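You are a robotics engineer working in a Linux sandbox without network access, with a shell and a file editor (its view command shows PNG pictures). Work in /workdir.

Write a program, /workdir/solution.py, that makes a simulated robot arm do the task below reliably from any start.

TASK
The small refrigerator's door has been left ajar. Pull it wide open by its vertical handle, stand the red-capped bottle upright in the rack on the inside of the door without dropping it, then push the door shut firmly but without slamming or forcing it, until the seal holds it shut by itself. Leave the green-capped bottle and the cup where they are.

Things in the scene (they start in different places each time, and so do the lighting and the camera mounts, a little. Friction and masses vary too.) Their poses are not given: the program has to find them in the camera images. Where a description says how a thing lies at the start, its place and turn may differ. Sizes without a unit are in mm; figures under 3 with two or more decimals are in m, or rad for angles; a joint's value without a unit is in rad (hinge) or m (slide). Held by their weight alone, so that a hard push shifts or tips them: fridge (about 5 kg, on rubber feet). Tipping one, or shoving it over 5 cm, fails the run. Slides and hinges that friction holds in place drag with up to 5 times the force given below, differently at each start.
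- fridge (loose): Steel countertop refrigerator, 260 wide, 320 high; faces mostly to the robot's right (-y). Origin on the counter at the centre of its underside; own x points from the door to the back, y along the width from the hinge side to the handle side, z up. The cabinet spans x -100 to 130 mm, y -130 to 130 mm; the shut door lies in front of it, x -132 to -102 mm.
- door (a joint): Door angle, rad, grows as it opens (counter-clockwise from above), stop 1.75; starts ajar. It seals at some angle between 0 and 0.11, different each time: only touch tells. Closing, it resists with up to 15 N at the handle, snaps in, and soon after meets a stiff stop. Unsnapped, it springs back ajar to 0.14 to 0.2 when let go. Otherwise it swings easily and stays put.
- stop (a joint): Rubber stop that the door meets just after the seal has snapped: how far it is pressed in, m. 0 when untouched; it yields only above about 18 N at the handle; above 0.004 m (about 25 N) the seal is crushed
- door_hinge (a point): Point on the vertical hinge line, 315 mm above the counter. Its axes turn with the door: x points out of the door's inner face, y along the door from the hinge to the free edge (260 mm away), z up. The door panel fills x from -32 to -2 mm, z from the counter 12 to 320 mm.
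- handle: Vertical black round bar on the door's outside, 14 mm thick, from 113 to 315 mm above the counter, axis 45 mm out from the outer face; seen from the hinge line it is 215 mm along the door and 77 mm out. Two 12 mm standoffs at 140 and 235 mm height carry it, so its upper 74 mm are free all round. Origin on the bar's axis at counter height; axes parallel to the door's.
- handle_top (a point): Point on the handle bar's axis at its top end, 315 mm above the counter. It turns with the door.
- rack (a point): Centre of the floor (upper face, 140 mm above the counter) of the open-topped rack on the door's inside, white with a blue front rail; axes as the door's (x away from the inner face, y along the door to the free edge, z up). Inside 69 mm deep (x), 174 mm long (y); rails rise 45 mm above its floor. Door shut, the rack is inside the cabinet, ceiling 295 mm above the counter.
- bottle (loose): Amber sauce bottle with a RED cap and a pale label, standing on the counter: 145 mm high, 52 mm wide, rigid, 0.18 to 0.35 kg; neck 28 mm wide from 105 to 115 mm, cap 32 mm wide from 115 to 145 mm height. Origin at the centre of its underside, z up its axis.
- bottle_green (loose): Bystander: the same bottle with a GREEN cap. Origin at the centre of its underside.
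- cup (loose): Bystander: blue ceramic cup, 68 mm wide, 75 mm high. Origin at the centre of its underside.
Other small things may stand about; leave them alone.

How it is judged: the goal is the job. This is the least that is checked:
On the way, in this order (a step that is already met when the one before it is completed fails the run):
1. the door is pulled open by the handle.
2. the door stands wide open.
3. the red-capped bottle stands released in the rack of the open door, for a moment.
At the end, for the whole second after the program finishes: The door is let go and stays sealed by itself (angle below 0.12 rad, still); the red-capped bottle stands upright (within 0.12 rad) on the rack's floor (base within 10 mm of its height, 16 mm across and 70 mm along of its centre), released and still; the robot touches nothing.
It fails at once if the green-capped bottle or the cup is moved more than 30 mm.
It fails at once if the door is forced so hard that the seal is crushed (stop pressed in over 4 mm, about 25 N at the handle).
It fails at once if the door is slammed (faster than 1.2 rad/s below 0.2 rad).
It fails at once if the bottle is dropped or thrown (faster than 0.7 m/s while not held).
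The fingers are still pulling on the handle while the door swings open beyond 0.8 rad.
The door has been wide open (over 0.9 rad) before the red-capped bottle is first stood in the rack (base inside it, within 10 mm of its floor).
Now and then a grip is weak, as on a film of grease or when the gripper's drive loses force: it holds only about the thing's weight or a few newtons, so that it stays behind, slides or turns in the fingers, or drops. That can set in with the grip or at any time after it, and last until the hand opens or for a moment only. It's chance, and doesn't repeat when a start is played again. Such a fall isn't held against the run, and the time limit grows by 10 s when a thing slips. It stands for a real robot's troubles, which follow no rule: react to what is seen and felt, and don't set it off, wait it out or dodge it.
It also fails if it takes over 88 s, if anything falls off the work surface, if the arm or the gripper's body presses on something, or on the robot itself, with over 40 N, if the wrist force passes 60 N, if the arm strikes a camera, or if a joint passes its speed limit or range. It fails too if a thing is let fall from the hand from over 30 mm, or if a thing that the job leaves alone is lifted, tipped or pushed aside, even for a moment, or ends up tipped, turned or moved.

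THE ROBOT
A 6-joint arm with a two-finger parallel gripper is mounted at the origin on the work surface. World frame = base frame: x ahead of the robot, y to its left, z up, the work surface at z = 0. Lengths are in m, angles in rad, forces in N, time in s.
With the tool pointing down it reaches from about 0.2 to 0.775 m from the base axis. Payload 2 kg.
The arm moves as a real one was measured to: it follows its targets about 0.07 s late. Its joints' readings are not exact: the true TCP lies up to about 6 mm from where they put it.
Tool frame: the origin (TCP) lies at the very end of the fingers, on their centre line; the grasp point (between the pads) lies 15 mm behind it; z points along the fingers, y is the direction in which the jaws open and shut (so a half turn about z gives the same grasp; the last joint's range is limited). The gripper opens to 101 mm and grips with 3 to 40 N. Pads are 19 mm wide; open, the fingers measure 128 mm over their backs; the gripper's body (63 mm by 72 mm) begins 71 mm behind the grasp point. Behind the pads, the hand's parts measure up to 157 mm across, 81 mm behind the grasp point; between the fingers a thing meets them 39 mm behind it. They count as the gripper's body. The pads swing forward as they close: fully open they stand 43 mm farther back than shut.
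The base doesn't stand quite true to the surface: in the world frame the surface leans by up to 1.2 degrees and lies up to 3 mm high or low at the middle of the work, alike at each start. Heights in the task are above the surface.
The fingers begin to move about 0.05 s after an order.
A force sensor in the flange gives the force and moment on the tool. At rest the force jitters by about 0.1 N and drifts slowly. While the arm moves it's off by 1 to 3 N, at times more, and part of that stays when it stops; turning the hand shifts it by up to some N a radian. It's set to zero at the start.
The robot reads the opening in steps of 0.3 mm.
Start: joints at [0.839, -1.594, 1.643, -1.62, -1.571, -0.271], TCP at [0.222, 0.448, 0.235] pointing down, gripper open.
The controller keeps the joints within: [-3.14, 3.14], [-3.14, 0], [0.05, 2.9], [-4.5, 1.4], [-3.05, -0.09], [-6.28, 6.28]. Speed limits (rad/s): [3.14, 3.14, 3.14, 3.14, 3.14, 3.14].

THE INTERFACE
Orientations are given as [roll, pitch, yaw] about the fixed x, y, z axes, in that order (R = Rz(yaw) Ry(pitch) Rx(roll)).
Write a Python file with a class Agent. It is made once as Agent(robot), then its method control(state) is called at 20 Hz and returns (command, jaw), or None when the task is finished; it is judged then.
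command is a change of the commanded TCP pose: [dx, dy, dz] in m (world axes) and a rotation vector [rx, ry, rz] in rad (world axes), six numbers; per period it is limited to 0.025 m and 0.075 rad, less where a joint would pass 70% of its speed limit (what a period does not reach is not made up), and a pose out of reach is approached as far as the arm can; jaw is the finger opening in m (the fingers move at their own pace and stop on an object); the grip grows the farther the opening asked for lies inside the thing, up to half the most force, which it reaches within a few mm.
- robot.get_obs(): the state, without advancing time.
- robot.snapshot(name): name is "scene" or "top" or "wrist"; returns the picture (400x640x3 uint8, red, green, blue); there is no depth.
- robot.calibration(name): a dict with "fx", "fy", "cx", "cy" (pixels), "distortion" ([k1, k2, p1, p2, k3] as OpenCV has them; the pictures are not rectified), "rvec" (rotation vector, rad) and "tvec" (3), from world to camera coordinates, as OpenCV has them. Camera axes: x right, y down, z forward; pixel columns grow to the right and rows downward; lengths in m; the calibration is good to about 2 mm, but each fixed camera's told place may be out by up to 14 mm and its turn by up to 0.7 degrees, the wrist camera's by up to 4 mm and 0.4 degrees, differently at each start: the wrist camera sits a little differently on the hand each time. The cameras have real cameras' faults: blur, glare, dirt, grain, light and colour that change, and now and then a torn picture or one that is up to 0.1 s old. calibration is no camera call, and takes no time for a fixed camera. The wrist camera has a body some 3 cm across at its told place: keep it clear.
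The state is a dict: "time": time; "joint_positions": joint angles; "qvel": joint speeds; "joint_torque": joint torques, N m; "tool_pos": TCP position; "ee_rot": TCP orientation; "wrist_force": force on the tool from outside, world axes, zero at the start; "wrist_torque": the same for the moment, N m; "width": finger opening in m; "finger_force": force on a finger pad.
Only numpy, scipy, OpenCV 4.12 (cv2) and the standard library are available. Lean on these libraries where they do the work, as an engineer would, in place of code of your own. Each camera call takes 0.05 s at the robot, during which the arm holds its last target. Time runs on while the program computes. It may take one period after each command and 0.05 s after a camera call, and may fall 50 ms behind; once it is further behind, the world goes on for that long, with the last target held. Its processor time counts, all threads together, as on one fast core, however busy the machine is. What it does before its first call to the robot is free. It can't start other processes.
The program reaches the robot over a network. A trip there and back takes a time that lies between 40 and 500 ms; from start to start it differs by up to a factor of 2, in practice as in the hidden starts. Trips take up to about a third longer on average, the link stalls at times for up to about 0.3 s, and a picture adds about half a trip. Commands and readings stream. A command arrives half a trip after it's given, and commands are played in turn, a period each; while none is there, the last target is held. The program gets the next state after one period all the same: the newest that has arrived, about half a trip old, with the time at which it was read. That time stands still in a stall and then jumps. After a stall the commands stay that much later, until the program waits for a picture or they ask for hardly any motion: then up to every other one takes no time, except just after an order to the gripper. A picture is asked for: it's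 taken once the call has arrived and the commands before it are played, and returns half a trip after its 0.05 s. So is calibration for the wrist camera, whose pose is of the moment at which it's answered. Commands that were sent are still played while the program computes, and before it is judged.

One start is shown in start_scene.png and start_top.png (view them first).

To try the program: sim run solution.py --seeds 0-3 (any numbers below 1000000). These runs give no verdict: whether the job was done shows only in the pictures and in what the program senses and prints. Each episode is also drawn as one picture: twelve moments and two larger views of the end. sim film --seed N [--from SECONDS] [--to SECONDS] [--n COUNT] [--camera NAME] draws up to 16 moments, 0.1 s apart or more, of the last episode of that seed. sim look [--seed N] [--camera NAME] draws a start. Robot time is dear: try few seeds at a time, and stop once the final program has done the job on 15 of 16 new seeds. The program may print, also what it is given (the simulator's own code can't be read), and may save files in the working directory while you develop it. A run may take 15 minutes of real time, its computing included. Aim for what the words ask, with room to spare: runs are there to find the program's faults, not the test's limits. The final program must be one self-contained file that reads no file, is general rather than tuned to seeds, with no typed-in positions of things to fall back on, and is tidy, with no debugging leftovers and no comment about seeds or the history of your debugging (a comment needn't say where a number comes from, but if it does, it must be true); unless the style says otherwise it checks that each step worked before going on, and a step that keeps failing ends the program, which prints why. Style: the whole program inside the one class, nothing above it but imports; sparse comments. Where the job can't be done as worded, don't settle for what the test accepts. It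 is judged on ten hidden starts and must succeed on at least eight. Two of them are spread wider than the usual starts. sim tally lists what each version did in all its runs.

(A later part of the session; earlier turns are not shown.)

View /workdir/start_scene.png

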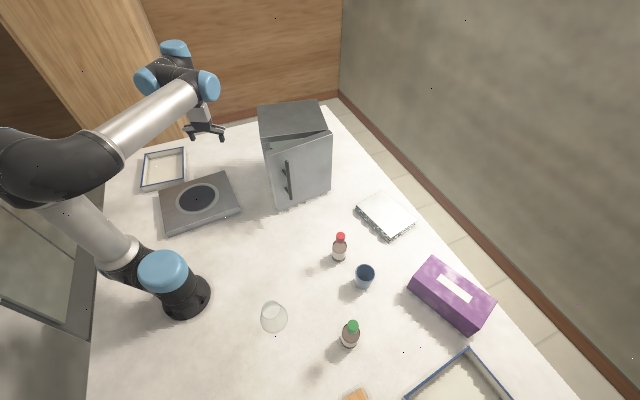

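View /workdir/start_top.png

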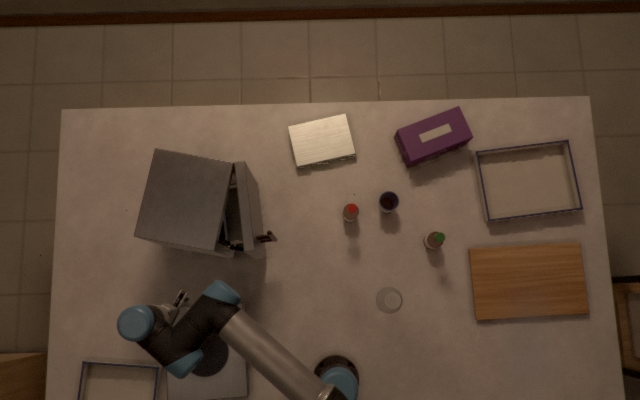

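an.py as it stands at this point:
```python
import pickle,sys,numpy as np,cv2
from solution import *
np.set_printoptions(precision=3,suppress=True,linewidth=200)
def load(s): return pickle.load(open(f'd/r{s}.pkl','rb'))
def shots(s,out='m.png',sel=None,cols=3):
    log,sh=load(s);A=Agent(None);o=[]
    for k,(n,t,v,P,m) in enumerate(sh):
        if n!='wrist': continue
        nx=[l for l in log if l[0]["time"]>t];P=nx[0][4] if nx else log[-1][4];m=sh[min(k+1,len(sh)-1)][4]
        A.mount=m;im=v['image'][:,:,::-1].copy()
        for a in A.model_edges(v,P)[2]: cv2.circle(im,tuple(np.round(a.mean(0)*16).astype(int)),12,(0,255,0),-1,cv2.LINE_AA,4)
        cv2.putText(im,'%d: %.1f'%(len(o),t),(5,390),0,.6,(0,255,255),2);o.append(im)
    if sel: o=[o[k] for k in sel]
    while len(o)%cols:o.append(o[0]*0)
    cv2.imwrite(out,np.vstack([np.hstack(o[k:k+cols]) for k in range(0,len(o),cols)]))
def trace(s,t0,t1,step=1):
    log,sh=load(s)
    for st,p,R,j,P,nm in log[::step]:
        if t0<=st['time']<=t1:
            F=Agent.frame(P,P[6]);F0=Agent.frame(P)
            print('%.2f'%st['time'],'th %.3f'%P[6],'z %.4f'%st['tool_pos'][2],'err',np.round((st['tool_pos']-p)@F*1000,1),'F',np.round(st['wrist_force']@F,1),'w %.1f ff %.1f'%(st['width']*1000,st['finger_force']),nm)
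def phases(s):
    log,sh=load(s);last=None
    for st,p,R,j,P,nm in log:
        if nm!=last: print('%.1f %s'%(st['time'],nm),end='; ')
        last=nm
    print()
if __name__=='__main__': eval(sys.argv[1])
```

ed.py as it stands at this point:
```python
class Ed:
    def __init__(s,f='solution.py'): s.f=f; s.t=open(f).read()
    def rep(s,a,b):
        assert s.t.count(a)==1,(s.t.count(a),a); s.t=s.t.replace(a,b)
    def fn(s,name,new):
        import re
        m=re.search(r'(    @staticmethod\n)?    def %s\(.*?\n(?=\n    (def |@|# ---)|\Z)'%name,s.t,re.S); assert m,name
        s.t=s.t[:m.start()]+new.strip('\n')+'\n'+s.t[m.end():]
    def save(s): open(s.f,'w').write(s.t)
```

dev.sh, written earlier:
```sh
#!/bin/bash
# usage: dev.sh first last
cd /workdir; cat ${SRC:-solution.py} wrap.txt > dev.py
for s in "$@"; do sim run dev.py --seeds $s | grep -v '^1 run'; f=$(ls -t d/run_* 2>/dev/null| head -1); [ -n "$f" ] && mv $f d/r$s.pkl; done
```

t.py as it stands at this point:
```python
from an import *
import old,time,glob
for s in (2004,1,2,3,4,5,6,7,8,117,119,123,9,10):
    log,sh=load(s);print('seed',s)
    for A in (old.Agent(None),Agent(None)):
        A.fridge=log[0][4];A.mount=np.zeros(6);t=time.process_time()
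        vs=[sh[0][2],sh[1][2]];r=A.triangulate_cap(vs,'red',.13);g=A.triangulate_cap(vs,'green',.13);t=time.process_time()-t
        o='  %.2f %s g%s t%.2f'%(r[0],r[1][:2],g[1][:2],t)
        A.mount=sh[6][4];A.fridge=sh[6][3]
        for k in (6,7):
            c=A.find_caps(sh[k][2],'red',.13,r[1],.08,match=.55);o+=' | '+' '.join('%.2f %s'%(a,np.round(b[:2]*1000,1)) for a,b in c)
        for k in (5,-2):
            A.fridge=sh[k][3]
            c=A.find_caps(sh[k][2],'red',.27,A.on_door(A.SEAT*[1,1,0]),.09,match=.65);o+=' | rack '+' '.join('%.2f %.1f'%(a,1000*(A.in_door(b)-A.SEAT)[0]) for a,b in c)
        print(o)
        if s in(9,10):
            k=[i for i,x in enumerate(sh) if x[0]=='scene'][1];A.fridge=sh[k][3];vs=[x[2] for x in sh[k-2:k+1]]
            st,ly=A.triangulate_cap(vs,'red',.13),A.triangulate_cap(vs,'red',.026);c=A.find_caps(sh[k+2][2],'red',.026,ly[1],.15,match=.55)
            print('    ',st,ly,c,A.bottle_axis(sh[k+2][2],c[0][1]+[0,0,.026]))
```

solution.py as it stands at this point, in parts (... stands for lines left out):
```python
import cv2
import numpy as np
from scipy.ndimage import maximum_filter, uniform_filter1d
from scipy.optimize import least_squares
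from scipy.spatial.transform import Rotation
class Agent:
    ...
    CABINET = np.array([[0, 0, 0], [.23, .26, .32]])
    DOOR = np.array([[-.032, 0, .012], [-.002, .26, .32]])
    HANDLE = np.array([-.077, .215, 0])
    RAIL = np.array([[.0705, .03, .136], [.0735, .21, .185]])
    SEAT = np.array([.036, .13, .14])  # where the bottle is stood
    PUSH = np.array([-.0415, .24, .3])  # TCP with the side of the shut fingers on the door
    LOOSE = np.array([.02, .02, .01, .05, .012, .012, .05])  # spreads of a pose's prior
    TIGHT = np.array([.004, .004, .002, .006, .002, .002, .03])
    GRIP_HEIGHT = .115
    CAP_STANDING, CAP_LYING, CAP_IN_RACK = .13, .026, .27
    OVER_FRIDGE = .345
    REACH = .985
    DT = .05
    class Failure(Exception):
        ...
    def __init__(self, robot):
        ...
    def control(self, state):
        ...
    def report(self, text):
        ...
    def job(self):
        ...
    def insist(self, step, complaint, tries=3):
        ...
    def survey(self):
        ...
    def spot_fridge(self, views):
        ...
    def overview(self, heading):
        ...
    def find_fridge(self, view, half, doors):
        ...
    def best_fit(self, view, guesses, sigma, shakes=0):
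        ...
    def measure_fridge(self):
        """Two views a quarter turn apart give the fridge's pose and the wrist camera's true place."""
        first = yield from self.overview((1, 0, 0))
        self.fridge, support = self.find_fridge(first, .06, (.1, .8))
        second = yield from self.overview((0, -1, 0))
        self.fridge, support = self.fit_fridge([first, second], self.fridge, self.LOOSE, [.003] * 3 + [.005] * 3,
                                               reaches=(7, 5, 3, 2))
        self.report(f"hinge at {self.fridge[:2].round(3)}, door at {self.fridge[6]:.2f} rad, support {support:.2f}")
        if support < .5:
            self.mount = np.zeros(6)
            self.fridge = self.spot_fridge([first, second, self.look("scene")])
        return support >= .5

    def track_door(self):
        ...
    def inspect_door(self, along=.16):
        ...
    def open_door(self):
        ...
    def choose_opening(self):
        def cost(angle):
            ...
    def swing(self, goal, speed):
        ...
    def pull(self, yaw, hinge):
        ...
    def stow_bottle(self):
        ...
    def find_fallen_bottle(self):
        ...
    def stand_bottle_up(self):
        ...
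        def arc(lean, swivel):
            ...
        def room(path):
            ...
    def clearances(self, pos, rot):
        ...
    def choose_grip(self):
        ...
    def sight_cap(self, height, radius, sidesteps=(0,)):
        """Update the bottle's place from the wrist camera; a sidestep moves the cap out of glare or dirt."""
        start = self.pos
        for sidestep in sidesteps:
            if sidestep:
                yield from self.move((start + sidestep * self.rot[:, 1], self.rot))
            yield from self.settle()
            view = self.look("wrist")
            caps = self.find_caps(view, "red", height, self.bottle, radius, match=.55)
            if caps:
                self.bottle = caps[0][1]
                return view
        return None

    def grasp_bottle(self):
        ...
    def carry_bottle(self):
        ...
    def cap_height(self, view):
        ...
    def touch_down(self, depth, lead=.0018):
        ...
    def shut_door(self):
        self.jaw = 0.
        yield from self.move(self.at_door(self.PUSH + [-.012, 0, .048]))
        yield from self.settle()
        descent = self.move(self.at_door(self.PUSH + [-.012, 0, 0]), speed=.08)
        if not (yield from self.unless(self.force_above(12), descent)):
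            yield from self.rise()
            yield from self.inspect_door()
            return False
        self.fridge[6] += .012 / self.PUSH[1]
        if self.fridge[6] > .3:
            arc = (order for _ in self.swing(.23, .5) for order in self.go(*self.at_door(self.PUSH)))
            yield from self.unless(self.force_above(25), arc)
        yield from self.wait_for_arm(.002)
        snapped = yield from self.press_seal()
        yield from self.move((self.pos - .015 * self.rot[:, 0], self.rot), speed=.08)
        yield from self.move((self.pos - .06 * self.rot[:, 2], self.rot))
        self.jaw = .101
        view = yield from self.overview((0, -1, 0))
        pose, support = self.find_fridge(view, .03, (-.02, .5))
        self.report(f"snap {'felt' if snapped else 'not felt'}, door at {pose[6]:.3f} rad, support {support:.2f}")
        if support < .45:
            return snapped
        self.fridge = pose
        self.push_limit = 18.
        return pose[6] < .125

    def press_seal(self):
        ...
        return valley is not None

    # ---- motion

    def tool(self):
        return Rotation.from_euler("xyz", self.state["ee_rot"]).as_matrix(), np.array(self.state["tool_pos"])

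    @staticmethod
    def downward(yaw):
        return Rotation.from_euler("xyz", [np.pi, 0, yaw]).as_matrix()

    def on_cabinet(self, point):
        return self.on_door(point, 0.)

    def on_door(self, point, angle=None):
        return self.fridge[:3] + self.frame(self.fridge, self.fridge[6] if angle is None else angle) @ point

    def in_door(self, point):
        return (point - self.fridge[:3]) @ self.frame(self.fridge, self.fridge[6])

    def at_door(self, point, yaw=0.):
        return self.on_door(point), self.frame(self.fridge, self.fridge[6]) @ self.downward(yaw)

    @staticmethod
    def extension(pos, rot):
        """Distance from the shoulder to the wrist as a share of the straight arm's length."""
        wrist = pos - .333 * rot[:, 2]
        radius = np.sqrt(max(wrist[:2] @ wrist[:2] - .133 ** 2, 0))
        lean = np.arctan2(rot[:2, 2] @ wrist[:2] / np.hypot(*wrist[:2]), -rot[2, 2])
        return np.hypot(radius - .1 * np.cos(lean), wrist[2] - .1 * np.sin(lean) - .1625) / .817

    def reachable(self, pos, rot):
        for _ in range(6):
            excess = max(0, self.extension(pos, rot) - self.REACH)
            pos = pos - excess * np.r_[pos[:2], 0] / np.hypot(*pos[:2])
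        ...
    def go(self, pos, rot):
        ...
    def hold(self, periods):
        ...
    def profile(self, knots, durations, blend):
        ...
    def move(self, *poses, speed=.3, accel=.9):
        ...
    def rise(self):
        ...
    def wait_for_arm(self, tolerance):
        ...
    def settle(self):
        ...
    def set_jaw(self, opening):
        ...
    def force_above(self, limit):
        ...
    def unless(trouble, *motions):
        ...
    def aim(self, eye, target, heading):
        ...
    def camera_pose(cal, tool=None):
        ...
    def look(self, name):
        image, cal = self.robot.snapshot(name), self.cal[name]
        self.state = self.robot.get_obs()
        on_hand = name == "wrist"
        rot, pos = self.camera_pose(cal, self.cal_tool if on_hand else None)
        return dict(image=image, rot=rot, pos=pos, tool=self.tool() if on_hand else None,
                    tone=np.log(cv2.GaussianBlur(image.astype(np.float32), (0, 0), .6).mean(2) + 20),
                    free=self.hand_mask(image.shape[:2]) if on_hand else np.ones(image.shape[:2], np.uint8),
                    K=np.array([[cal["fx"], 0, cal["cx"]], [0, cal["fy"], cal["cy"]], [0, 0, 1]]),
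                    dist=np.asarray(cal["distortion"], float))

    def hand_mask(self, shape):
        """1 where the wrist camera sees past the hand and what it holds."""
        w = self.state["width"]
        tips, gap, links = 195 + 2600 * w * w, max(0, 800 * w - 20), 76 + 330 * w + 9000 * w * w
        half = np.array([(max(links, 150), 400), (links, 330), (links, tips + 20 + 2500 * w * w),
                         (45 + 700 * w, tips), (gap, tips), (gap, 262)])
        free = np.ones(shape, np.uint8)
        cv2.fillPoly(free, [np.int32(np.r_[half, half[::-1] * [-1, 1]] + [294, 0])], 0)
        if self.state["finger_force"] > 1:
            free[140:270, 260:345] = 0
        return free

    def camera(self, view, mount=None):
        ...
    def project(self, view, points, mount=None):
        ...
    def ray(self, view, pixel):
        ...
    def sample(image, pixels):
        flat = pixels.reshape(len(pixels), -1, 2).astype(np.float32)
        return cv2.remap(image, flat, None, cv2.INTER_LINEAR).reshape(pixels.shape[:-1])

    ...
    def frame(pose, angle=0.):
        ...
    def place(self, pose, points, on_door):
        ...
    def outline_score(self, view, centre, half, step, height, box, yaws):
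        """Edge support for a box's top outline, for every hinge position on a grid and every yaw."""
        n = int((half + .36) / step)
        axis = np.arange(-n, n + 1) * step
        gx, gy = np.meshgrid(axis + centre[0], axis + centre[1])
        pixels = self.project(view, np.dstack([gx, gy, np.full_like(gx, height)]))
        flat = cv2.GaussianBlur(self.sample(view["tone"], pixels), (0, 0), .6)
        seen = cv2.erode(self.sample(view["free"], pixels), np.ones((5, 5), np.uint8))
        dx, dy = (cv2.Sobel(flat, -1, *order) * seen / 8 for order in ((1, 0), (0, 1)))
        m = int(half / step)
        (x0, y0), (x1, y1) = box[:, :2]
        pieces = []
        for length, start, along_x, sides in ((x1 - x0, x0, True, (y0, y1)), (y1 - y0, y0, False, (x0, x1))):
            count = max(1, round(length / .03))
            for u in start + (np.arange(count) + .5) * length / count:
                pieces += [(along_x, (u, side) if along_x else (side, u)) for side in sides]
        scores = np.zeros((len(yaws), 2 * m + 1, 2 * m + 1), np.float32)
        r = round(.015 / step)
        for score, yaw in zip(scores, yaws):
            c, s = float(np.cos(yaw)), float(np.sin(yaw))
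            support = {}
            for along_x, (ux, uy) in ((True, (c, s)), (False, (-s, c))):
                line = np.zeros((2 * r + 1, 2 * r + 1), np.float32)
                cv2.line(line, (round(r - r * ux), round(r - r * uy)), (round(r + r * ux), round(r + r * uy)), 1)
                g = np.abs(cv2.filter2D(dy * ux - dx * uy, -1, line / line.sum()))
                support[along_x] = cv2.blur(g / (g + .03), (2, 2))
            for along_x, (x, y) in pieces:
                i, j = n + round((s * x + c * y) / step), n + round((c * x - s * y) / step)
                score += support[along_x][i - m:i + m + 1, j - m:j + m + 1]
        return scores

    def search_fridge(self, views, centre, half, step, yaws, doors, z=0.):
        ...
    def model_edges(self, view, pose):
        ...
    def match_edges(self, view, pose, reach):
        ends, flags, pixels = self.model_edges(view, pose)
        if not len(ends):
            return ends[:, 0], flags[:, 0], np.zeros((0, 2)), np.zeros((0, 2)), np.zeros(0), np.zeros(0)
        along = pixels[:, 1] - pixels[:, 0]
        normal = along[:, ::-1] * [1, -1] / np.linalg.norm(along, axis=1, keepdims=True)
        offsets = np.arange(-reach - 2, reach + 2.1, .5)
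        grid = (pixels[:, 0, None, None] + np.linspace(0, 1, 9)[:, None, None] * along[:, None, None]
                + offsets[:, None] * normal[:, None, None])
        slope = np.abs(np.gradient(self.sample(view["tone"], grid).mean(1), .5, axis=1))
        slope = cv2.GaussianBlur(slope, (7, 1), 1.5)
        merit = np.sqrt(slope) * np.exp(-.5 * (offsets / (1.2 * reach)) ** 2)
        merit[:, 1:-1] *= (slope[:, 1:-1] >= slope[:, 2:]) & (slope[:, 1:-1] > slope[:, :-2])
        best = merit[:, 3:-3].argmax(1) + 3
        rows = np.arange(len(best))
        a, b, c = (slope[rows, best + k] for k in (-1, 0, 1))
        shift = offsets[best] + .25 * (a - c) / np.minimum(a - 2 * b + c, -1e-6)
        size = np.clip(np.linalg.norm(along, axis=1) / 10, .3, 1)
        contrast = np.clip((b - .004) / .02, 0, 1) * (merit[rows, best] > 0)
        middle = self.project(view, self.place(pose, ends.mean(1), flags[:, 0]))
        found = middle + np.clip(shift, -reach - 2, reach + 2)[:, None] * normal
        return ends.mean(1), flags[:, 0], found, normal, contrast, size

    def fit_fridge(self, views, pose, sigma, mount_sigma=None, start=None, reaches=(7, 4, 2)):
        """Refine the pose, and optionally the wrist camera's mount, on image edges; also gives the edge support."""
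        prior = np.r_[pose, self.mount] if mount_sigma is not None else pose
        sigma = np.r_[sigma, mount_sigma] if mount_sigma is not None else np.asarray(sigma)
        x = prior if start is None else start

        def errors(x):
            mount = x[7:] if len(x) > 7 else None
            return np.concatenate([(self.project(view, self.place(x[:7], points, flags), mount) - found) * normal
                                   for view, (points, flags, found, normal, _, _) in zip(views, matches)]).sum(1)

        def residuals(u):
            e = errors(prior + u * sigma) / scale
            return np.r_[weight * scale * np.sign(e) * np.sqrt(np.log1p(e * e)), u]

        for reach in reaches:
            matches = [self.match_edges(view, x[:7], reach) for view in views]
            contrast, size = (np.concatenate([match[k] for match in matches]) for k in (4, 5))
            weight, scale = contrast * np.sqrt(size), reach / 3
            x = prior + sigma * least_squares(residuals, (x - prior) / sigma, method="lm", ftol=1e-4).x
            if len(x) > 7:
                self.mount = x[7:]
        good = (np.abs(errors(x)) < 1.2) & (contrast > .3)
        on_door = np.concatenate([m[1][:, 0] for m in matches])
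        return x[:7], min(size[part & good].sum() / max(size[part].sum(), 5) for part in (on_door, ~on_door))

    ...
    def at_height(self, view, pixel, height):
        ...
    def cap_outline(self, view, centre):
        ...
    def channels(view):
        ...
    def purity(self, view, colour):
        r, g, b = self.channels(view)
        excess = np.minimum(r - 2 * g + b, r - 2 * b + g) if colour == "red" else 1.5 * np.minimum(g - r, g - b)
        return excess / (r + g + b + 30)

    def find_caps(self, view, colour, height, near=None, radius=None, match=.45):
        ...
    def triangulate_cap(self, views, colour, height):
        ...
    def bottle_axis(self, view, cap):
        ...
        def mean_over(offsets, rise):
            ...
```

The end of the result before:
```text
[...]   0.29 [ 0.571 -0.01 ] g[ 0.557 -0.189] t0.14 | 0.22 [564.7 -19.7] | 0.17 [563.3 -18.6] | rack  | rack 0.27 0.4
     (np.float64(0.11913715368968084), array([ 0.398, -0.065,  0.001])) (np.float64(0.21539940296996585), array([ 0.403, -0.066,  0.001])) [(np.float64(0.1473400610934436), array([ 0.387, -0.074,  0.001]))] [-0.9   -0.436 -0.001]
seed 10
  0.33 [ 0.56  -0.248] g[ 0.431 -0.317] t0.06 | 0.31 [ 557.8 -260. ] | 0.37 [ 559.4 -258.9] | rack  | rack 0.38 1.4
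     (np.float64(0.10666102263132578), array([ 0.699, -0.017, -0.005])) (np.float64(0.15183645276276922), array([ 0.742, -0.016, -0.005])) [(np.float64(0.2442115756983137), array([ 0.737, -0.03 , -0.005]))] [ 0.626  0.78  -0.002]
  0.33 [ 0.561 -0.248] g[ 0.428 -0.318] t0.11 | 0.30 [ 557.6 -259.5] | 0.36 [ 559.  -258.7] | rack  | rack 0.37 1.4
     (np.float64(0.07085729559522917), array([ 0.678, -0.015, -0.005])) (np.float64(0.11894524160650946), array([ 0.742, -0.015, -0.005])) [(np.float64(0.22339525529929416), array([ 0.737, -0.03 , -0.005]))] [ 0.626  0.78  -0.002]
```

```bash
cd /workdir; cat > t2.py <<'E'
from an import *
A=Agent(None);log,sh=load(2004);v=sh[6][2];im=v['image']
print(im[133,946-640],im[120,306],im[160,306],im[60,306],[c[133,306] for c in A.channels(v)])
p=A.purity(v,'red');r,g,b=A.channels(v)
z=lambda x:cv2.resize(x[100:165,275:340],None,fx=8,fy=8,interpolation=cv2.INTER_NEAREST)
G=lambda x:cv2.cvtColor(np.uint8(np.clip(x,0,255)),cv2.COLOR_GRAY2BGR)
cv2.imwrite('m.png',np.hstack([z(np.uint8(np.clip(im[:,:,::-1]*2.,0,255))),z(G(128+p*1500)),z(G(128+(r-g)/(r+g+b+30)*1000))]))
E
python3 t2.py
```

View /workdir/m.png

```text
[77 52 76] [60 63 69] [ 90 102 119] [124 134 156] [np.float32(81.61846), np.float32(56.21496), np.float32(66.20617)]
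```

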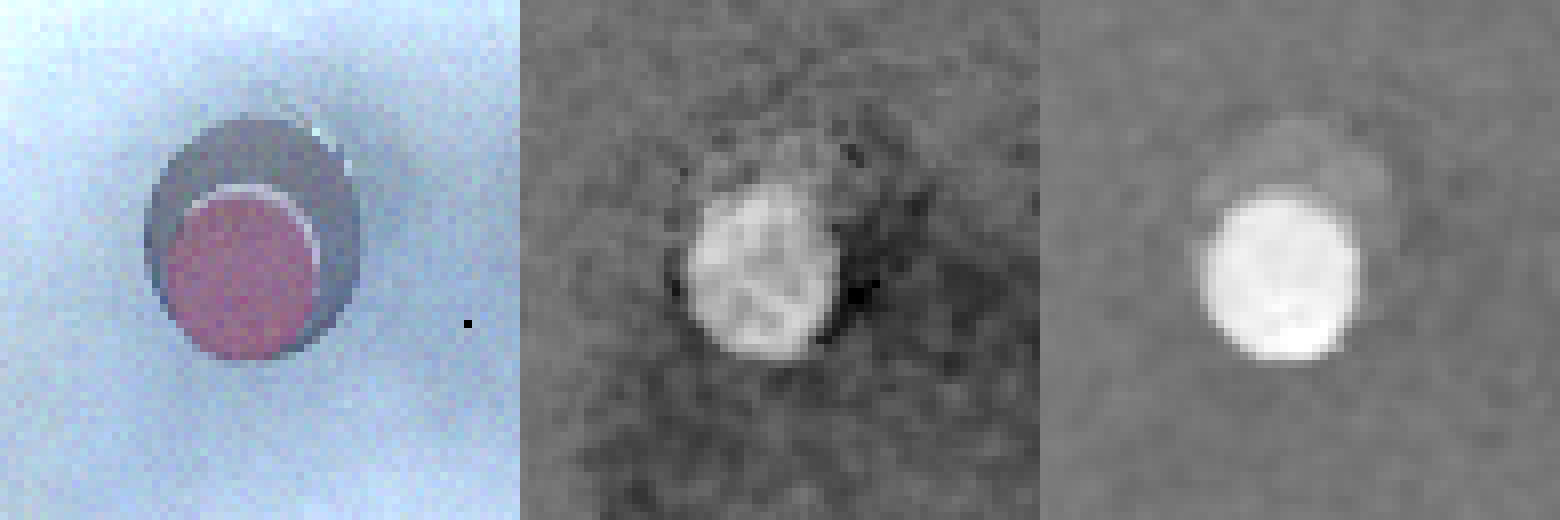

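```bash
cd /workdir; sed -i 's/np.minimum(r - 2 \* g + b, r - 2 \* b + g)/np.minimum(r - 2 * g + b, 1.3 * (r - b))/' solution.py; sed -i 's/for A in (old.Agent(None),Agent(None))/for A in (Agent(None),)/' t.py; python3 t.py; cat > t2.py <<'E'
from an import *
A=Agent(None);log,sh=load(2004);A.fridge=sh[6][3];A.mount=sh[6][4];print([x[0] for x in sh[:8]])
print(A.find_caps(sh[6][2],'red',.13,match=.3)[:3]);print(A.at_height(sh[6][2],(306,133),.13))
E
python3 t2.py
```

```text
seed 2004
  0.32 [ 0.419 -0.351] g[ 0.602 -0.196] t0.25 | 0.07 [ 411.6 -350.5] | 0.06 [ 411.5 -350.7] | rack  | rack 
seed 1
  0.27 [ 0.551 -0.07 ] g[ 0.426 -0.318] t0.15 | 0.38 [557.3 -83.8] | 0.33 [556.9 -82.4] | rack  | rack 0.42 0.6
seed 2
  0.26 [ 0.557 -0.117] g[ 0.433 -0.264] t0.14 | 0.29 [ 548.7 -125. ] | 0.21 [ 546.5 -124.9] | rack  | rack 0.33 -3.9
seed 3
  0.31 [ 0.531 -0.294] g[ 0.599 -0.238] t0.19 | 0.40 [ 529.5 -291. ] | 0.34 [ 527.3 -289.2] | rack  | rack 0.35 -2.8
seed 4
  0.36 [ 0.456 -0.134] g[ 0.404 -0.278] t0.15 | 0.30 [ 464.3 -143.3] | 0.31 [ 463.4 -141.5] | rack  | rack 0.35 -0.5
seed 5
  0.34 [ 0.622 -0.116] g[ 0.485 -0.08 ] t0.10 | 0.57 [ 623.5 -118.4] | 0.39 [ 623.2 -117.8] | rack  | rack 0.43 -1.6
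seed 6
  0.38 [ 0.642 -0.291] g[ 0.379 -0.26 ] t0.14 | 0.16 [ 632.4 -297.9] | 0.11 [ 631.3 -297.1] | rack  | rack 0.31 2.0
seed 7
  0.31 [ 0.419 -0.215] g[ 0.589 -0.182] t0.15 | 0.40 [ 414.8 -218.6] | 0.31 [ 412.8 -216.7] | rack  | rack 0.38 -1.2
seed 8
  0.33 [ 0.476 -0.318] g[ 0.415 -0.369] t0.14 | 0.34 [ 468.5 -311. ] | 0.28 [ 467.4 -310.4] | rack  | rack 0.38 -2.0
seed 117
  0.29 [ 0.526 -0.157] g[ 0.58  -0.229] t0.14 | 0.23 [ 538.1 -156.9] | 0.20 [ 538.4 -157. ] 0.01 [ 573.2 -195.7] | rack  | rack 0.33 2.5
seed 119
  0.35 [ 0.59  -0.092] g[ 0.641 -0.196] t0.13 | 0.28 [ 591.9 -101.7] | 0.34 [ 592.  -101.5] | rack  | rack 0.32 -2.7
seed 123
  0.32 [ 0.374 -0.227] g[ 0.447 -0.35 ] t0.12 | 0.41 [ 360.9 -239. ] | 0.41 [ 361.9 -237.8] | rack  | rack 0.37 1.6
seed 9
  0.32 [ 0.571 -0.01 ] g[ 0.557 -0.189] t0.14 | 0.26 [564.2 -19.8] | 0.22 [563.2 -18.5] | rack  | rack 0.30 0.4
     (np.float64(0.13768671601594046), array([ 0.398, -0.065,  0.001])) (np.float64(0.23452073895434006), array([ 0.404, -0.066,  0.001])) [(np.float64(0.1856511866783643), array([ 0.386, -0.074,  0.001]))] [-0.9   -0.436 -0.001]
seed 10
  0.34 [ 0.561 -0.248] g[ 0.428 -0.318] t0.13 | 0.30 [ 557.6 -259.5] | 0.36 [ 559.  -258.7] | rack  | rack 0.37 1.4
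     (np.float64(0.09215416196725096), array([ 0.697, -0.017, -0.005])) (np.float64(0.1467535622731087), array([ 0.743, -0.014, -0.005])) [(np.float64(0.2319545087755794), array([ 0.737, -0.03 , -0.005]))] [ 0.626  0.78  -0.002]
['top', 'scene', 'wrist', 'wrist', 'wrist', 'wrist', 'wrist', 'wrist']
[(np.float64(0.06678366309745733), array([ 0.412, -0.35 ,  0.002]))]
[ 0.411 -0.347  0.132]
```

```bash
cd /workdir; python3 - <<'E'
from ed import *
e=Ed()
e.rep("""            caps = self.find_caps(view, "red", height, self.bottle, radius, match=.55)
            if caps:
                self.bottle = caps[0][1]
                return view
""","""            for score, foot in self.find_caps(view, "red", height, self.bottle, radius, match=.55):
                if score > .02 and (self.green is None or np.linalg.norm(foot - self.green) > .04):
                    self.bottle = foot
                    return view
""")
e.save()
E
sim run solution.py --seeds 2004 | grep -v drawn; sim run solution.py --seeds 3000-3007 | grep -v printed
```

```text
seed 2004: ran (44.5 s, 1.68 s of it while the program computed)
  peaks (forces smoothed over 0.04 s; joint_speed as a share of its limit): {'wrist_N': 10.69, 'joint_speed': 0.5}
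  printed:
      6.0 s  hinge at [0.632 0.243], door at 0.30 rad, support 0.90
     16.4 s  door at 1.41 rad
     30.6 s  bottle in the rack, cap +0 mm across from the middle
     43.1 s  snap felt, door at 0.100 rad, support 0.94
     43.1 s  done
1 run
seed 3000: ran (46.13 s, 1.79 s of it while the program computed)
  peaks (forces smoothed over 0.04 s; joint_speed as a share of its limit): {'wrist_N': 11.18, 'joint_speed': 0.5}
      5.9 s  hinge at [0.628 0.206], door at 0.29 rad, support 0.85
     16.7 s  door at 1.41 rad
     31.7 s  bottle in the rack, cap +1 mm across from the middle
     44.6 s  snap felt, door at 0.076 rad, support 0.80
     44.6 s  done
seed 3001: ran (45.29 s, 1.56 s of it while the program computed)
  peaks (forces smoothed over 0.04 s; joint_speed as a share of its limit): {'wrist_N': 11.17, 'joint_speed': 0.48}
      5.4 s  hinge at [0.681 0.292], door at 0.33 rad, support 0.88
     15.9 s  door at 1.41 rad
     30.1 s  bottle in the rack, cap -3 mm across from the middle
     43.5 s  snap felt, door at 0.047 rad, support 0.89
     43.5 s  done
seed 3002: ran (44.75 s, 1.18 s of it while the program computed)
  peaks (forces smoothed over 0.04 s; joint_speed as a share of its limit): {'wrist_N': 8.25, 'joint_speed': 0.47}
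      5.0 s  hinge at [0.597 0.349], door at 0.28 rad, support 0.94
     15.7 s  door at 1.40 rad
     30.2 s  bottle in the rack, cap -1 mm across from the middle
     43.3 s  snap felt, door at 0.071 rad, support 0.93
     43.3 s  done
seed 3003: ran (44.57 s, 1.45 s of it while the program computed)
  peaks (forces smoothed over 0.04 s; joint_speed as a share of its limit): {'wrist_N': 10.34, 'joint_speed': 0.49}
      5.4 s  hinge at [0.681 0.225], door at 0.22 rad, support 0.89
     16.3 s  door at 1.43 rad
     20.9 s  weak grip, gripping anew
     30.7 s  bottle in the rack, cap -0 mm across from the middle
     42.8 s  snap felt, door at 0.100 rad, support 0.82
     42.8 s  done
seed 3004: ran (47.52 s, 1.34 s of it while the program computed)
  peaks (forces smoothed over 0.04 s; joint_speed as a share of its limit): {'wrist_N': 11.84, 'joint_speed': 0.47}
      5.3 s  hinge at [0.657 0.348], door at 0.27 rad, support 0.89
     15.8 s  door at 1.40 rad
     31.4 s  bottle in the rack, cap +4 mm across from the middle
     45.9 s  snap felt, door at 0.049 rad, support 0.73
     45.9 s  done
seed 3005: ran (44.49 s, 1.61 s of it while the program computed)
  peaks (forces smoothed over 0.04 s; joint_speed as a share of its limit): {'wrist_N': 12.19, 'joint_speed': 0.49}
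      5.9 s  hinge at [0.678 0.223], door at 0.26 rad, support 0.89
     16.5 s  door at 1.41 rad
     30.8 s  bottle in the rack, cap +2 mm across from the middle
     42.9 s  snap felt, door at 0.104 rad, support 0.88
     42.9 s  done
seed 3006: ran (53.05 s, 2.64 s of it while the program computed)
  peaks (forces smoothed over 0.04 s; joint_speed as a share of its limit): {'wrist_N': 12.24, 'joint_speed': 0.47}
      5.6 s  hinge at [0.625 0.352], door at 0.28 rad, support 0.43
     10.9 s  hinge at [0.626 0.352], door at 0.28 rad, support 0.54
     21.3 s  door at 1.40 rad
     36.7 s  bottle in the rack, cap +1 mm across from the middle
     51.4 s  snap felt, door at 0.020 rad, support 0.62
     51.4 s  done
seed 3007: ran (58.28 s, 1.38 s of it while the program computed)
  peaks (forces smoothed over 0.04 s; joint_speed as a share of its limit): {'wrist_N': 10.82, 'joint_speed': 0.48}
      5.2 s  hinge at [0.617 0.3  ], door at 0.27 rad, support 0.95
     16.0 s  door at 1.40 rad
     22.1 s  the bottle slipped out
     42.5 s  bottle in the rack, cap +4 mm across from the middle
     56.8 s  snap felt, door at 0.033 rad, support 0.91
     56.8 s  done
seed 3000 drawn, picture: /workdir/pics/film_41_3000.png
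seed 3001 drawn, picture: /workdir/pics/film_41_3001.png
seed 3002 drawn, picture: /workdir/pics/film_41_3002.png
seed 3003 drawn, picture: /workdir/pics/film_41_3003.png
seed 3004 drawn, picture: /workdir/pics/film_41_3004.png
seed 3005 drawn, picture: /workdir/pics/film_41_3005.png
seed 3006 drawn, picture: /workdir/pics/film_41_3006.png
seed 3007 drawn, picture: /workdir/pics/film_41_3007.png
8 run
```

```bash
cd /workdir; ./dev.sh 3006; cat > t.py <<'E'
from an import *
np.set_printoptions(precision=4)
def V(W,k):
    v=W[k][2];v['tone']=np.log(cv2.GaussianBlur(v['image'].astype(np.float32),(0,0),.6).mean(2)+20);return v
def draw(v,P,box,f=3):
    im=cv2.resize(np.uint8(255*(v['image'][:,:,::-1]/255)**.7),None,fx=f,fy=f,interpolation=cv2.INTER_CUBIC).copy()
    pts,fl,fo,n,w,_=A.match_edges(v,P,2);pr=A.project(v,A.place(P,pts,fl));e=((pr-fo)*n).sum(1)
    for a,ee,ww in zip(pr,e,w): cv2.circle(im,tuple(np.round(((a+.5)*f-.5)*16).astype(int)),24,(255,0,0) if ww<.3 else (0,255,0) if abs(ee)<1.2 else (0,0,255),-1,cv2.LINE_AA,4)
    return im[:270*f,box*f:(box+260)*f]
A=Agent(None);o=[]
log,sh=load(3006);W=[x for x in sh if x[0]=='wrist'];n=[i for i,x in enumerate(W) if x[4].any()][0];A.mount=W[n][4];P=W[n][3];print(P,A.mount)
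cv2.imwrite('m.png',np.hstack([draw(V(W,k),P,190) for k in (n-2,n-1)]))
E
python3 t.py
```

View /workdir/m.png

```text
seed 3006: ran (52.28 s, 2.46 s of it while the program computed)
  peaks (forces smoothed over 0.04 s; joint_speed as a share of its limit): {'wrist_N': 13.16, 'joint_speed': 0.47}
  printed:
      5.4 s  hinge at [0.627 0.353], door at 0.15 rad, support 0.31
     10.5 s  hinge at [0.625 0.351], door at 0.28 rad, support 0.51
     20.8 s  door at 1.40 rad
     35.8 s  bottle in the rack, cap +1 mm across from the middle
     50.5 s  snap felt, door at 0.030 rad, support 0.52
     50.5 s  done
seed 3006 drawn, picture: /workdir/pics/film_42_3006.png
[ 0.6247  0.3509 -0.007   1.4631 -0.0083 -0.0048  0.2839] [ 0.0008 -0.0001  0.0001  0.0016  0.0013  0.0003]
```

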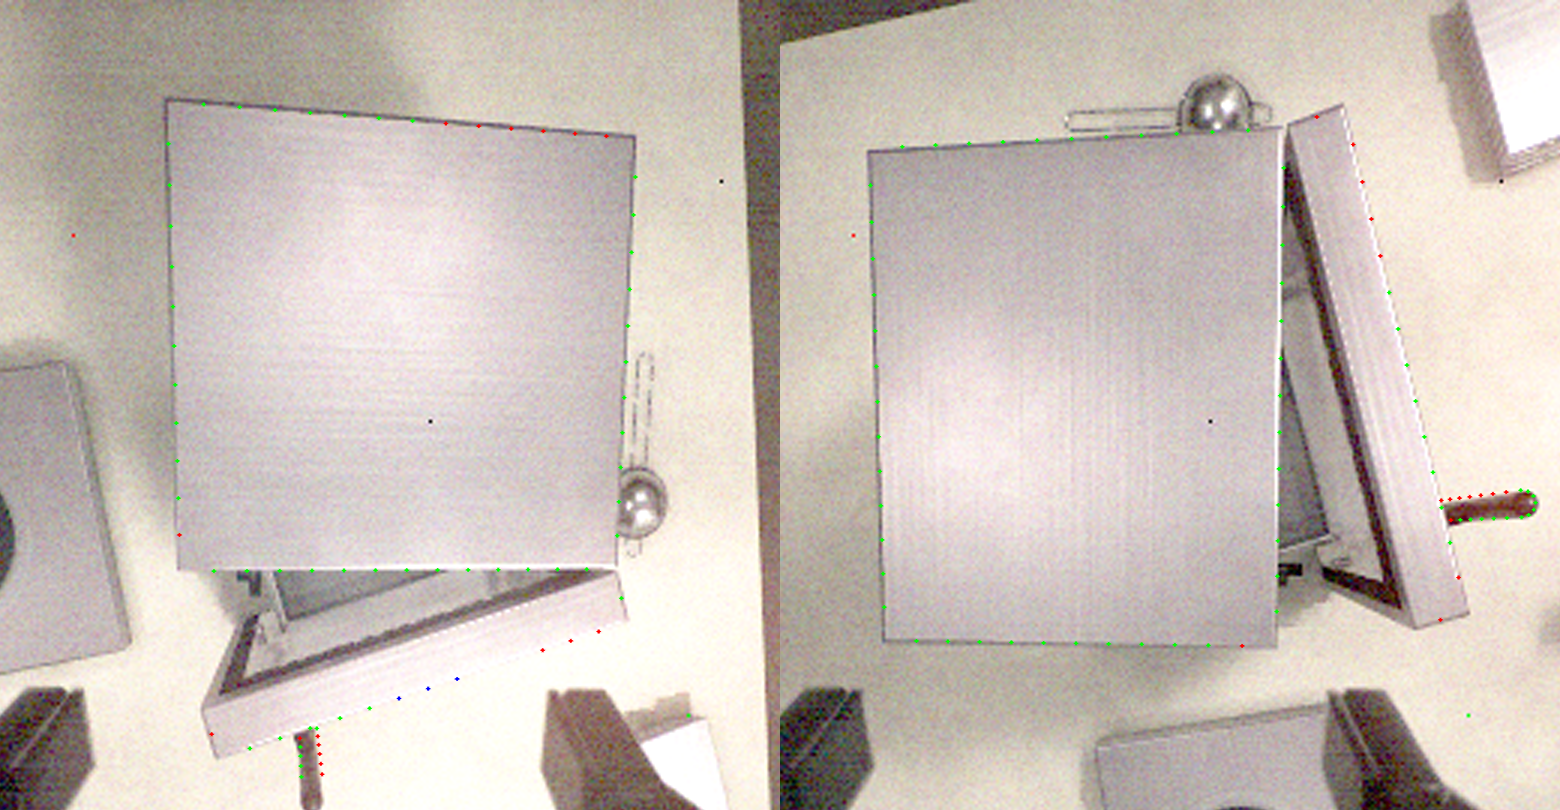

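```bash
cd /workdir; cp solution.py old.py; python3 - <<'E'
from ed import *
e=Ed()
e.rep("""                    tone=np.log(cv2.GaussianBlur(image.astype(np.float32), (0, 0), .6).mean(2) + 20),
""","""                    tone=self.tone(image),
""")
e.rep("    def hand_mask(self",'''    @staticmethod
    def tone(image):
        """Log brightness and two colour differences: steel and counter can be equally bright."""
        logs = np.log(cv2.GaussianBlur(image.astype(np.float32), (0, 0), .6) + 20)
        return cv2.transform(logs, np.array([[1 / 3, 1 / 3, 1 / 3], [.7, 0, -.7], [-.5, 1, -.5]]))

    def hand_mask(self''')
e.rep(".reshape(pixels.shape[:-1])\n",".reshape(pixels.shape[:-1] + image.shape[2:])\n")
e.rep('self.sample(view["tone"], pixels), (0, 0), .6)','self.sample(view["tone"], pixels)[..., 0], (0, 0), .6)')
e.rep("""np.abs(np.gradient(self.sample(view["tone"], grid).mean(1), .5, axis=1))""","""np.linalg.norm(np.gradient(self.sample(view["tone"], grid).mean(1), .5, axis=1), axis=2)""")
e.rep("np.abs(errors(x)) < 1.2","np.abs(errors(x)) < 1.5")
e.rep("""        self.fridge, support = self.fit_fridge([first, second], self.fridge, self.LOOSE, [.003] * 3 + [.005] * 3,
                                               reaches=(7, 5, 3, 2))
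""","""        fits = []
        for guess in (self.fridge, self.find_fridge(second, .03, (.1, .8))[0]):
            fits.append((*self.fit_fridge([first, second], guess, self.LOOSE, [.003] * 3 + [.005] * 3,
                                          reaches=(7, 5, 3, 2)), self.mount))
            self.mount = np.zeros(6)
        self.fridge, support, self.mount = max(fits, key=lambda fit: fit[1])
""")
e.rep("        if support < .5:\n            self.mount","        if support < .45:\n            self.mount");e.rep("return support >= .5","return support >= .45")
e.save()
E
cat > t.py <<'E'
from an import *
import old,time
np.set_printoptions(precision=1)
for s in (3006,2004,2,3,4,5,6,7,8,117,119,123):
  log,sh=load(s);W=[x for x in sh if x[0]=='wrist'];print('seed',s)
  for A in (old.Agent(None),Agent(None)):
    def V(k):
        v=dict(W[k][2]);v['tone']=Agent.tone(v['image']) if isinstance(A,Agent) else np.log(cv2.GaussianBlur(v['image'].astype(np.float32),(0,0),.6).mean(2)+20);return v
    A.fridge=W[0][3].copy();A.fridge,q0=A.find_fridge(V(0),.06,(.1,.8));P1,q1=A.find_fridge(V(1),.03,(.1,.8));o=''
    for g in (A.fridge,P1):
        A.mount=np.zeros(6);P,q=A.fit_fridge([V(0),V(1)],g,A.LOOSE,[.003]*3+[.005]*3,reaches=(7,5,3,2));o+='%s %.2f '%(P*1000,q)
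    n=[i for i,x in enumerate(W) if x[4].any()][0];A.mount=W[n][4];r=[]
    for k in (n,n+1):
        P,q=A.best_fit(V(k),[W[k][3]],A.TIGHT,4);A.fridge=P;r.append('%s %.2f'%(A.on_door(A.HANDLE+[0,0,.3] if k==n else A.SEAT)*1000,q))
    print('  %.2f %.2f'%(q0,q1),o,*r)
E
python3 t.py
```

```text
seed 3006
  0.43 0.56 [ 626.8  353.1   -7.7 1463.8   -1.6  -11.7  152.1] 0.31 [ 624.5  351.3   -7.6 1462.3   -6.8   -4.6  285.6] 0.48  [419.9 242.3 294.4] 0.92 [548.4 235.7 136.2] 0.82
  0.73 0.77 [ 624.6  351.    -7.2 1462.7   -8.    -4.9  285.2] 0.74 [ 624.4  351.    -7.4 1462.7   -8.    -4.2  285.1] 0.75  [419.9 242.4 294.4] 0.99 [547.9 235.7 136.5] 0.92
seed 2004
  0.83 0.85 [ 631.7  242.9   -6.2 1547.9  -17.7    1.8  298.3] 0.90 [ 631.4  242.    -5.8 1547.8  -20.9    2.9  297.5] 0.93  [439.  117.2 296.1] 0.66 [568.2 121.8 134.3] 0.92
  0.95 1.00 [ 631.5  243.1   -6.5 1547.8  -16.8    2.6  298.2] 0.98 [ 631.3  242.2   -6.  1547.7  -20.1    3.4  297.5] 0.98  [439.  117.3 296.3] 0.78 [568.  121.8 134.6] 0.89
seed 2
  0.96 0.85 [ 683.2  162.3   -0.8 1394.2  -28.6   -4.9  241.3] 0.88 [ 683.   161.1   -0.3 1394.   -32.9   -4.4  241. ] 0.88  [467.6  80.8 300.1] 0.61 [624.6  40.7 143.3] 0.75
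  1.00 0.87 [ 683.2  162.5   -0.8 1394.3  -28.2   -4.7  241.2] 0.96 [ 682.9  161.3   -0.4 1394.   -32.4   -3.8  240.9] 0.95  [467.7  80.9 300.1] 0.71 [624.4  40.5 143.6] 0.78
seed 3
  0.86 0.82 [ 586.4  329.1   -5.9 1526.9  -19.2   16.   261. ] 0.83 [ 585.7  328.2   -5.6 1526.9  -21.9   18.3  259.7] 0.86  [391.  214.6 294.6] 0.76 [527.7 211.  137.3] 0.74
  0.94 0.85 [ 586.5  329.1   -5.9 1527.1  -19.1   16.   260.7] 0.91 [ 585.8  328.2   -5.6 1527.2  -22.    18.4  259.4] 0.94  [391.  214.7 294.6] 0.81 [527.9 211.2 136.9] 0.80
seed 4
  0.95 0.90 [ 696.4  218.4   -4.8 1400.9  -21.1    1.   302.1] 0.92 [ 696.1  217.9   -4.5 1400.8  -23.1    1.7  301.7] 0.91  [489.2 121.5 297. ] 0.58 [616.6 107.1 136.7] 0.85
  1.00 0.94 [ 696.4  218.5   -4.8 1401.   -21.     0.9  302.2] 0.95 [ 696.2  217.9   -4.6 1400.9  -23.1    1.6  301.7] 0.95  [488.2 121.2 297.5] 0.79 [616.4 106.9 137. ] 0.85
seed 5
  0.85 0.90 [ 657.8  229.8   -6.1 1450.4  -13.9    7.8  227.4] 0.89 [ 657.5  229.2   -5.8 1450.1  -16.1    8.7  227.3] 0.87  [450.5 135.7 296.7] 0.83 [567.8 128.8 134.5] 0.77
  0.93 0.92 [ 657.8  229.8   -6.  1450.4  -14.2    7.8  227.7] 0.96 [ 657.5  229.2   -5.8 1450.   -16.1    8.8  227.6] 0.96  [450.6 135.7 296.7] 0.89 [566.3 128.1 136.7] 0.88
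seed 6
  0.86 0.86 [ 626.2  230.    -2.7 1478.7  -11.1    8.9  273.1] 0.89 [ 625.5  229.2   -2.4 1478.8  -13.9   11.3  271.8] 0.93  [425.9 119.4 301. ] 0.59 [555.3 112.6 139.2] 0.90
  0.95 0.96 [ 626.2  230.1   -2.8 1478.9  -11.     9.4  273. ] 0.98 [ 625.5  229.3   -2.5 1478.9  -13.7   11.6  271.8] 1.00  [425.9 119.5 301.5] 0.77 [555.3 112.6 139.3] 0.87
seed 7
  0.94 0.98 [ 588.9  274.    -4.3 1439.7  -17.     4.8  257.1] 0.99 [ 588.2  273.2   -4.  1439.8  -19.5    7.   256.2] 0.97  [379.7 179.2 299.3] 0.59 [513.2 158.6 138.6] 0.92
  1.00 1.00 [ 588.8  274.1   -4.4 1439.8  -16.5    5.   257. ] 1.00 [ 588.2  273.3   -4.1 1439.8  -19.2    7.   256.1] 1.00  [379.7 179.2 299.3] 0.67 [513.  158.3 139.1] 0.96
seed 8
  0.90 0.91 [ 636.3  356.9   -3.3 1577.8  -10.4   -9.2  309.6] 0.93 [ 636.   356.8   -3.4 1577.9  -10.9   -7.9  309.3] 0.94  [447.6 221.5 297.6] 0.93 [574.6 234.2 138.5] 0.85
  0.98 1.00 [ 636.2  357.4   -3.8 1577.6   -8.6   -8.6  310.4] 1.00 [ 635.6  356.8   -3.7 1577.4  -10.3   -6.6  309.6] 1.00  [447.6 221.6 297.9] 0.94 [574.5 234.2 138.7] 0.92
seed 117
  0.90 0.78 [ 615.4  198.4   -8.  1471.    -5.4    3.6  232.3] 0.84 [ 614.7  197.8   -8.  1470.9   -7.3    6.   231.5] 0.87  [407.   96.5 293.6] 0.77 [565.   69.6 134.6] 0.72
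  0.95 0.96 [ 615.4  198.5   -8.1 1471.    -5.     3.7  232.5] 0.98 [ 614.7  197.9   -8.1 1470.9   -7.1    6.2  231.6] 0.97  [407.   96.6 293.7] 0.88 [564.8  69.5 134.7] 0.86
seed 119
  0.92 0.97 [ 703.8  180.1   -0.1 1408.4  -22.1    4.8  346.9] 0.94 [ 703.4  179.8   -0.1 1408.5  -23.2    6.1  346.1] 0.94  [506.4  72.9 302.9] 0.75 [635.8  65.  139. ] 0.91
  1.00 0.99 [ 703.8  180.1   -0.1 1408.5  -22.     4.8  346.8] 1.00 [ 703.5  179.9   -0.1 1408.6  -23.     6.1  346.1] 1.00  [506.3  73.1 303.2] 0.75 [634.9  64.2 140.5] 0.91
seed 123
  0.90 0.88 [ 667.   148.6   -4.1 1427.1   -8.1   12.9  257.8] 0.92 [ 665.8  147.6   -4.2 1427.5  -11.5   17.5  256. ] 0.94  [460.   53.6 299.7] 0.76 [592.2  35.3 135.9] 0.66
  0.98 0.94 [ 667.2  148.5   -4.1 1427.1   -8.3   12.6  257.6] 0.97 [ 665.9  147.5   -4.1 1427.5  -11.9   17.2  255.8] 0.97  [460.1  53.6 299.7] 0.89 [590.3  33.5 139.5] 0.92
```

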